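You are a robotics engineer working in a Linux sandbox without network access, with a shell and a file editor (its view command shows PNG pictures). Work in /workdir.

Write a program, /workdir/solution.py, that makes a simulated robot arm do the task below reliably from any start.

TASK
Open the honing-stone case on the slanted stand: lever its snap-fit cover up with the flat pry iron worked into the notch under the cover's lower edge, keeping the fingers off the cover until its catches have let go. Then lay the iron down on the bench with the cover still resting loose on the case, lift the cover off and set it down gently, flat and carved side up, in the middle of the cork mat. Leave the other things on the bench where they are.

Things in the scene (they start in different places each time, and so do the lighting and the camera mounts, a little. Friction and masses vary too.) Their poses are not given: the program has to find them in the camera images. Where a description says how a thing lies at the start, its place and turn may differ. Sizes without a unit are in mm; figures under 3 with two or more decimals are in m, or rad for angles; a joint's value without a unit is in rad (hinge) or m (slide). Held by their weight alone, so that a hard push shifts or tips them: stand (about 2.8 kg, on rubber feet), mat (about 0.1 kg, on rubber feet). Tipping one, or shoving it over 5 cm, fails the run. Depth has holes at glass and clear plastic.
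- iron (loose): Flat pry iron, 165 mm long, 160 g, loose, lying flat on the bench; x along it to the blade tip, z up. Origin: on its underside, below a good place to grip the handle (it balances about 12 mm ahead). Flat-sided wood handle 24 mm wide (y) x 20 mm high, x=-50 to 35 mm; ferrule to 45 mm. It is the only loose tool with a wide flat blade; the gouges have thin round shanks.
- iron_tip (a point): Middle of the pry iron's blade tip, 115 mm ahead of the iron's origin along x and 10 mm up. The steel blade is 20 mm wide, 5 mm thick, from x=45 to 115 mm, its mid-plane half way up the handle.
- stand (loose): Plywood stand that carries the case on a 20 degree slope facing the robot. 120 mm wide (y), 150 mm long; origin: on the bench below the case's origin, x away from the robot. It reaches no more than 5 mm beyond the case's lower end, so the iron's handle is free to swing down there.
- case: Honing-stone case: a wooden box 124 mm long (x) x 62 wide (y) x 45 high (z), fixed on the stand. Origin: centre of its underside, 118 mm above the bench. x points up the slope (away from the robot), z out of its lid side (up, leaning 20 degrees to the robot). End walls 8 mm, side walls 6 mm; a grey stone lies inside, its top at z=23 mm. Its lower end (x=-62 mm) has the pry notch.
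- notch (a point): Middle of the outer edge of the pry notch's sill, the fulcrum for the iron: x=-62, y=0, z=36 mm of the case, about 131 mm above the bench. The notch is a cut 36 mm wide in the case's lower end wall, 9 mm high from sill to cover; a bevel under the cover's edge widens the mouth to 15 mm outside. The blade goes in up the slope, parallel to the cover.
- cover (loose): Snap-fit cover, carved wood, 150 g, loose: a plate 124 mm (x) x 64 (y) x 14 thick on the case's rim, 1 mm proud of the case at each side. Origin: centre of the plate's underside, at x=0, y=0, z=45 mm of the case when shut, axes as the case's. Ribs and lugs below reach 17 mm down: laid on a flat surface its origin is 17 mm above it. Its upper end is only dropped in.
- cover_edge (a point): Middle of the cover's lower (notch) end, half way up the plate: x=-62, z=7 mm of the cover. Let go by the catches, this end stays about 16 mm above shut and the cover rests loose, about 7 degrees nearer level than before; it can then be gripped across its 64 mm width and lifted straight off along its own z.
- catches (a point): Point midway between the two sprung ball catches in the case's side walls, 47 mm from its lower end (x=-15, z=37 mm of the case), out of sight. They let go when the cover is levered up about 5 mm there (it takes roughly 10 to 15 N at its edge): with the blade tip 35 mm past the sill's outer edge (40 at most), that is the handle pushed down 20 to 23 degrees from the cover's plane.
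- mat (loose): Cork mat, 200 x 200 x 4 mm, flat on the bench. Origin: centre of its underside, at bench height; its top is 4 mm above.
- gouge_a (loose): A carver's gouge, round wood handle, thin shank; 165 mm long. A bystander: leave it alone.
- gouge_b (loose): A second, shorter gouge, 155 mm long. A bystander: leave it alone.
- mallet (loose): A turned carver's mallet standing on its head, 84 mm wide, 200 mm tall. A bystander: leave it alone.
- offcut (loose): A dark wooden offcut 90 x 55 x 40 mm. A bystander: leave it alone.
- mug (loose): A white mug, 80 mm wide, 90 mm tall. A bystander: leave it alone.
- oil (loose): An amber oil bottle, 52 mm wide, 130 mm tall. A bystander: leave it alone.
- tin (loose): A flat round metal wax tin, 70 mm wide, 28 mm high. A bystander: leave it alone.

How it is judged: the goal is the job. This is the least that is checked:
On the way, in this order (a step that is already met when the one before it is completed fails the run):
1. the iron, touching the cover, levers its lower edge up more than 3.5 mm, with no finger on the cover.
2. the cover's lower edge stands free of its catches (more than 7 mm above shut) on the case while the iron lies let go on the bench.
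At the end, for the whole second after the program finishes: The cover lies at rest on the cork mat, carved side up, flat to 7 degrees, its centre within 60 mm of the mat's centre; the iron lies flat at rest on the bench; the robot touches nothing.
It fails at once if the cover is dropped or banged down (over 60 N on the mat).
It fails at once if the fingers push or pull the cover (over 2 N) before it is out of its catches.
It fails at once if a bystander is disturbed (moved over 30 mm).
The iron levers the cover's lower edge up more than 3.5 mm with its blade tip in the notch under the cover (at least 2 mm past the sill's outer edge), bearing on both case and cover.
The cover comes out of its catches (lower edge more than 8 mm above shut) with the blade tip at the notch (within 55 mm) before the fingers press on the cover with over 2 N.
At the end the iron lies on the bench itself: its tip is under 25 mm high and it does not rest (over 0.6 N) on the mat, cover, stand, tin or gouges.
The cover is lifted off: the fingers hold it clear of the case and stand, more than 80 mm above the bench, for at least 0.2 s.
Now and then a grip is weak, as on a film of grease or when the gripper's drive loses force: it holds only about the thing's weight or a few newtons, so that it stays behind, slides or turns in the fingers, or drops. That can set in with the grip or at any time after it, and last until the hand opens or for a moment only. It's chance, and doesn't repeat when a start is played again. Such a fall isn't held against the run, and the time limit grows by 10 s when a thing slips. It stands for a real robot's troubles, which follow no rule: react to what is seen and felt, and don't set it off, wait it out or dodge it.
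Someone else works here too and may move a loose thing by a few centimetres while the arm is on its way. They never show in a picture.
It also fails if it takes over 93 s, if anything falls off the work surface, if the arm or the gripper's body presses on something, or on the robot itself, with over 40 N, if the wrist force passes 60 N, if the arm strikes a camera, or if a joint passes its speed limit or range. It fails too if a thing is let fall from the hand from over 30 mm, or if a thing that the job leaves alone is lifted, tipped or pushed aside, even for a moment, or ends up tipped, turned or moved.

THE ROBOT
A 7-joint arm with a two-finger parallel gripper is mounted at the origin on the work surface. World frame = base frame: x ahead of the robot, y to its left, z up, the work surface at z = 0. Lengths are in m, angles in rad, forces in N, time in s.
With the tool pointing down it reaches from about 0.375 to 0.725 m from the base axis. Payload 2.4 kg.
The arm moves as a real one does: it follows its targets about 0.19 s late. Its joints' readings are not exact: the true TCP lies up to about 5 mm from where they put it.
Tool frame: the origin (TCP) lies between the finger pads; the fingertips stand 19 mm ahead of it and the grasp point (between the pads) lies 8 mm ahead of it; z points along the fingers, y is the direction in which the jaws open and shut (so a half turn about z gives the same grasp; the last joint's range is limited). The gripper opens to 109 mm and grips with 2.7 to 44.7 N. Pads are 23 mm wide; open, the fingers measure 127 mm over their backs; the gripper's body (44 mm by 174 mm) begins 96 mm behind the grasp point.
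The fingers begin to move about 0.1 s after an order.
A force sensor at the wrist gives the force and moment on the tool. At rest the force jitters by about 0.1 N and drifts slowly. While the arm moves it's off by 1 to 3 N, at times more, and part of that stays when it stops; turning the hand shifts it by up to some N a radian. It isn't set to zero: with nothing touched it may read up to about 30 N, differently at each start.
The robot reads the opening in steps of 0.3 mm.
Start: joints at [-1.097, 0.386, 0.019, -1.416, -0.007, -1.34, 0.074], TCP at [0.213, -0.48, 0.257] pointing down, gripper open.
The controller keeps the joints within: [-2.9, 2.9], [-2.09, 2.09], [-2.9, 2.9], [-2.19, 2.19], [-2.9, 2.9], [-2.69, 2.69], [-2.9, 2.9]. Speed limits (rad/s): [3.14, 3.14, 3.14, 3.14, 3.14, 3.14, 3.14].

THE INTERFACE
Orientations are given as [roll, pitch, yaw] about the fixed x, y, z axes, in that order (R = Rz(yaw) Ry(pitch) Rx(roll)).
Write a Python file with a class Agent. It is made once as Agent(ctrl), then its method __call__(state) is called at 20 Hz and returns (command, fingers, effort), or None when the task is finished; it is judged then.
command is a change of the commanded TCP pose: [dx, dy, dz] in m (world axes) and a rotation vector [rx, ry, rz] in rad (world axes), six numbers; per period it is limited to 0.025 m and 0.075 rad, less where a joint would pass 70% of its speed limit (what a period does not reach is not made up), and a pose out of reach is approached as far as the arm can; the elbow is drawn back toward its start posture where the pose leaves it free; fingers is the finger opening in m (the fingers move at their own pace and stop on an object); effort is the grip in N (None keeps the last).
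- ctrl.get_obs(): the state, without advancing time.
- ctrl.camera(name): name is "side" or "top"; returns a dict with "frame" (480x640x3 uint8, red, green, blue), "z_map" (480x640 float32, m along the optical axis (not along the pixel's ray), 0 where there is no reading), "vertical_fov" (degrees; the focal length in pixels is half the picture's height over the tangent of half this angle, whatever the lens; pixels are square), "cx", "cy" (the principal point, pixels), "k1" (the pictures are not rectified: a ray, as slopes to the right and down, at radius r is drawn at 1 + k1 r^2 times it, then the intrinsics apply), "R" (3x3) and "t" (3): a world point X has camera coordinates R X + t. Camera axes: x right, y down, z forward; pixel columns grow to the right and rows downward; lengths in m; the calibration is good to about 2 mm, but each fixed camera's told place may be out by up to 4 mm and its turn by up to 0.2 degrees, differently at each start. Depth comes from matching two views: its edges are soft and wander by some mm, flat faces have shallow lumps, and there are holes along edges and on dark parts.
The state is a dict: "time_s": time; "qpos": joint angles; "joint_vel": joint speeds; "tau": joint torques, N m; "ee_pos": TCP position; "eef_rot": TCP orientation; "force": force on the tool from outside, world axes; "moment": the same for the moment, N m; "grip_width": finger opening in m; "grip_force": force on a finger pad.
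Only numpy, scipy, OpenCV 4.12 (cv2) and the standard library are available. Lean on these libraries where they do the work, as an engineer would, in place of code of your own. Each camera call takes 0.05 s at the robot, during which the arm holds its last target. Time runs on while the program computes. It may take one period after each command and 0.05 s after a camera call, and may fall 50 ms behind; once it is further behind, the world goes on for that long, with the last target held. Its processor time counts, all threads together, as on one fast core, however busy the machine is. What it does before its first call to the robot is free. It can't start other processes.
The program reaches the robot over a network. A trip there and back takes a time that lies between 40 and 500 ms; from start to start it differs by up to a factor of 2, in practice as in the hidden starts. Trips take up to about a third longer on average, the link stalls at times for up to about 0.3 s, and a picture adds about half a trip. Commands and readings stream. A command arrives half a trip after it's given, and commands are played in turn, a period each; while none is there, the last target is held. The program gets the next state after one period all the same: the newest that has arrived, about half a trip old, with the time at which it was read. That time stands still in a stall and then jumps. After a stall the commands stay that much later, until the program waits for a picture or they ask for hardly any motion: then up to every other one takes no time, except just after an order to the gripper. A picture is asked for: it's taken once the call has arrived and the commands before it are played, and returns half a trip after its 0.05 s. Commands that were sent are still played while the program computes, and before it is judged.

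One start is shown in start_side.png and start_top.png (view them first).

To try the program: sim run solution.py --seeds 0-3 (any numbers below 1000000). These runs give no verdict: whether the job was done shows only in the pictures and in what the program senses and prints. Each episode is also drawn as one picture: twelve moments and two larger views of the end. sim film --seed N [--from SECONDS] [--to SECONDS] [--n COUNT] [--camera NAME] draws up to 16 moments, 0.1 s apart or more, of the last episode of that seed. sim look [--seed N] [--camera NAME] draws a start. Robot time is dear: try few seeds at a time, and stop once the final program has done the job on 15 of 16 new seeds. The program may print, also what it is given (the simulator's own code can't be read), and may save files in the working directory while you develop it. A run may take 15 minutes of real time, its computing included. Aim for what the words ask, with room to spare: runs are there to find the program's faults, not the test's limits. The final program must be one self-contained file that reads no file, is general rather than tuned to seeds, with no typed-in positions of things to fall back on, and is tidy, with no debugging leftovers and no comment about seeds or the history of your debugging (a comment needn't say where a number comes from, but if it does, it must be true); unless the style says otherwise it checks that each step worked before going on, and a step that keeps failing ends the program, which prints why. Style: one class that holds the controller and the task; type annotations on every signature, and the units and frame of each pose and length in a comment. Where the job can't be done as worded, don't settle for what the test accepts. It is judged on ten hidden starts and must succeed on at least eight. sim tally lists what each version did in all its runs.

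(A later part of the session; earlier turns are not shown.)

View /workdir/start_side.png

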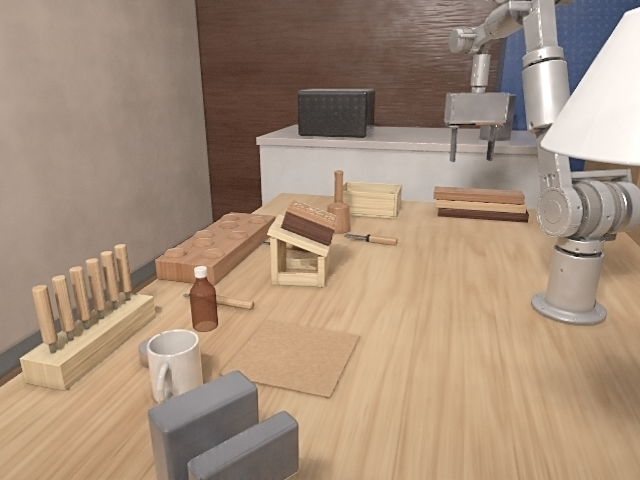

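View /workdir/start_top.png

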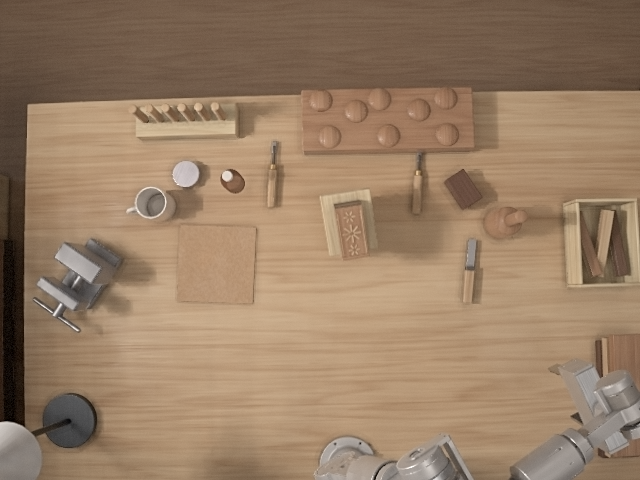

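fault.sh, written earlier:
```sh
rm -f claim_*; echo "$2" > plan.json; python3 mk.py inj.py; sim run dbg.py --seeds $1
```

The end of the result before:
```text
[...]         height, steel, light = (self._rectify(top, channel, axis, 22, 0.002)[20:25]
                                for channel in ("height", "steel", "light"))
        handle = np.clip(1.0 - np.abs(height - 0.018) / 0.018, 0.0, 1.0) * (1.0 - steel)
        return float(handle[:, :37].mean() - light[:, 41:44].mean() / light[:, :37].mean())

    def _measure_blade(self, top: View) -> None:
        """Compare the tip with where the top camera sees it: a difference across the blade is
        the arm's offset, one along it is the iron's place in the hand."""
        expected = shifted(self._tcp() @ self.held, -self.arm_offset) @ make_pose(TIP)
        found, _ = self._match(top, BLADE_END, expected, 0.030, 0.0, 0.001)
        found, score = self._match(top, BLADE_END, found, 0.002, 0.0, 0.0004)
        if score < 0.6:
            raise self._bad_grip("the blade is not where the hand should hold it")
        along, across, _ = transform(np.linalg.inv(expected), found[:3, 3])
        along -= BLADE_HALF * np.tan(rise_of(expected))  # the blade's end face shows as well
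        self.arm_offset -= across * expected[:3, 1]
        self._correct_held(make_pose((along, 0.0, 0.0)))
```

```bash
cd /workdir && awk 'length>100{print FILENAME": "FNR": "length}' solution.py; python3 -m pyflakes solution.py 2>&1 | head; cat fault.sh inj.py; for n in $(grep -oE '^[A-Z_]+' solution.py | sort -u); do c=$(grep -cw $n solution.py); [ $c -lt 2 ] && echo unused $n; done; for n in $(grep -oE 'def [a-z_]+' solution.py | cut -c5-); do c=$(grep -cw $n solution.py); [ $c -lt 2 ] && echo unused $n; done
```

```bash
cd /workdir && sim tally | tail -40
```

```text
solution.py: 1066: 101
rm -f claim_*; echo "$2" > plan.json; python3 mk.py inj.py; sim run dbg.py --seeds $1

_C=Agent
# scenario chosen by start (keyed on the top camera's t)
import json
PLAN=json.load(open('/workdir/plan.json'))
class Agent(_C):
    fault=None;t0=None;over=False
    def _choose_iron_grasp(s,iron):
        if s.fault and s.fault[0]=='reloc' and not s.over:
            s.over=True; return s._iron_grasp(BALANCE_X,0.),False
        return super()._choose_iron_grasp(iron)
    def __call__(s,st):
        r=super().__call__(st)
        if r is None: return r
        if s.fault is None and s.V:
            for k in range(len(PLAN)):
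                try: os.close(os.open('/workdir/claim_%d'%k,os.O_CREAT|os.O_EXCL)); s.fault=PLAN[k]; print('FAULT',s.fault); break
                except FileExistsError: pass
        if not s.fault or s.over or s.fault[0]=='reloc': return r
        kind,phase,delay,dur=s.fault; n=s.L[-1][2]
        if s.t0 is None and s.load and s.L[-1][2][-1:]!=['_grip'] and all(p in n for p in phase): s.t0=st['time_s']+delay
        if s.t0 is not None and st['time_s']>=s.t0:
            if r[1]>0.01 or st['time_s']>s.t0+dur: s.over=True; return r
            if kind=='weak': return r[0],r[1],2.7
            if kind=='drop': return r[0],(0.028 if s.load=='iron' else 0.068),r[2]
        return r
unused P
unused S
unused U
unused V
unused __init__
unused __call__
```

```text
version 1, cap.py: 6 runs, on seeds 0-5; peak wrist force 0 N, highest fall 0 mm, largest shift of a thing to be left alone 0 mm
version 2, exp1.py: 1 runs, on seeds 2; peak wrist force 13 N, highest fall 0 mm, largest shift of a thing to be left alone 0 mm
version 3, dbg.py: 1 runs, on seeds 1; peak wrist force 19 N, highest fall 0 mm, largest shift of a thing to be left alone 0 mm
version 4, dbg.py: 1 runs, on seeds 1; peak wrist force 8 N, highest fall 0 mm, largest shift of a thing to be left alone 0 mm
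version 5, dbg.py: 1 runs, on seeds 1; peak wrist force 9 N, highest fall 0 mm, largest shift of a thing to be left alone 0 mm
version 6, dbg.py: 6 runs, on seeds 2-7; peak wrist force 12 N, highest fall 0 mm, largest shift of a thing to be left alone 0 mm
version 7, dbg.py: 4 runs, on seeds 8-11; peak wrist force 22 N, highest fall 174 mm, largest shift of a thing to be left alone 0 mm
version 8, cap.py: 24 runs, on seeds 6-29; peak wrist force 0 N, highest fall 0 mm, largest shift of a thing to be left alone 0 mm
version 9, dbg.py: 4 runs, on seeds 18-21; peak wrist force 9 N, highest fall 144 mm, largest shift of a thing to be left alone 0 mm
version 10, dbg.py: 4 runs, on seeds 20,22-24; peak wrist force 13 N, highest fall 155 mm, largest shift of a thing to be left alone 0 mm
version 11, dbg.py: 1 runs, on seeds 20; peak wrist force 10 N, highest fall 0 mm, largest shift of a thing to be left alone 0 mm
version 12, dbg.py: 6 runs, on seeds 30-35; peak wrist force 12 N, highest fall 0 mm, largest shift of a thing to be left alone 0 mm
The program as it stands hasn't run.
```

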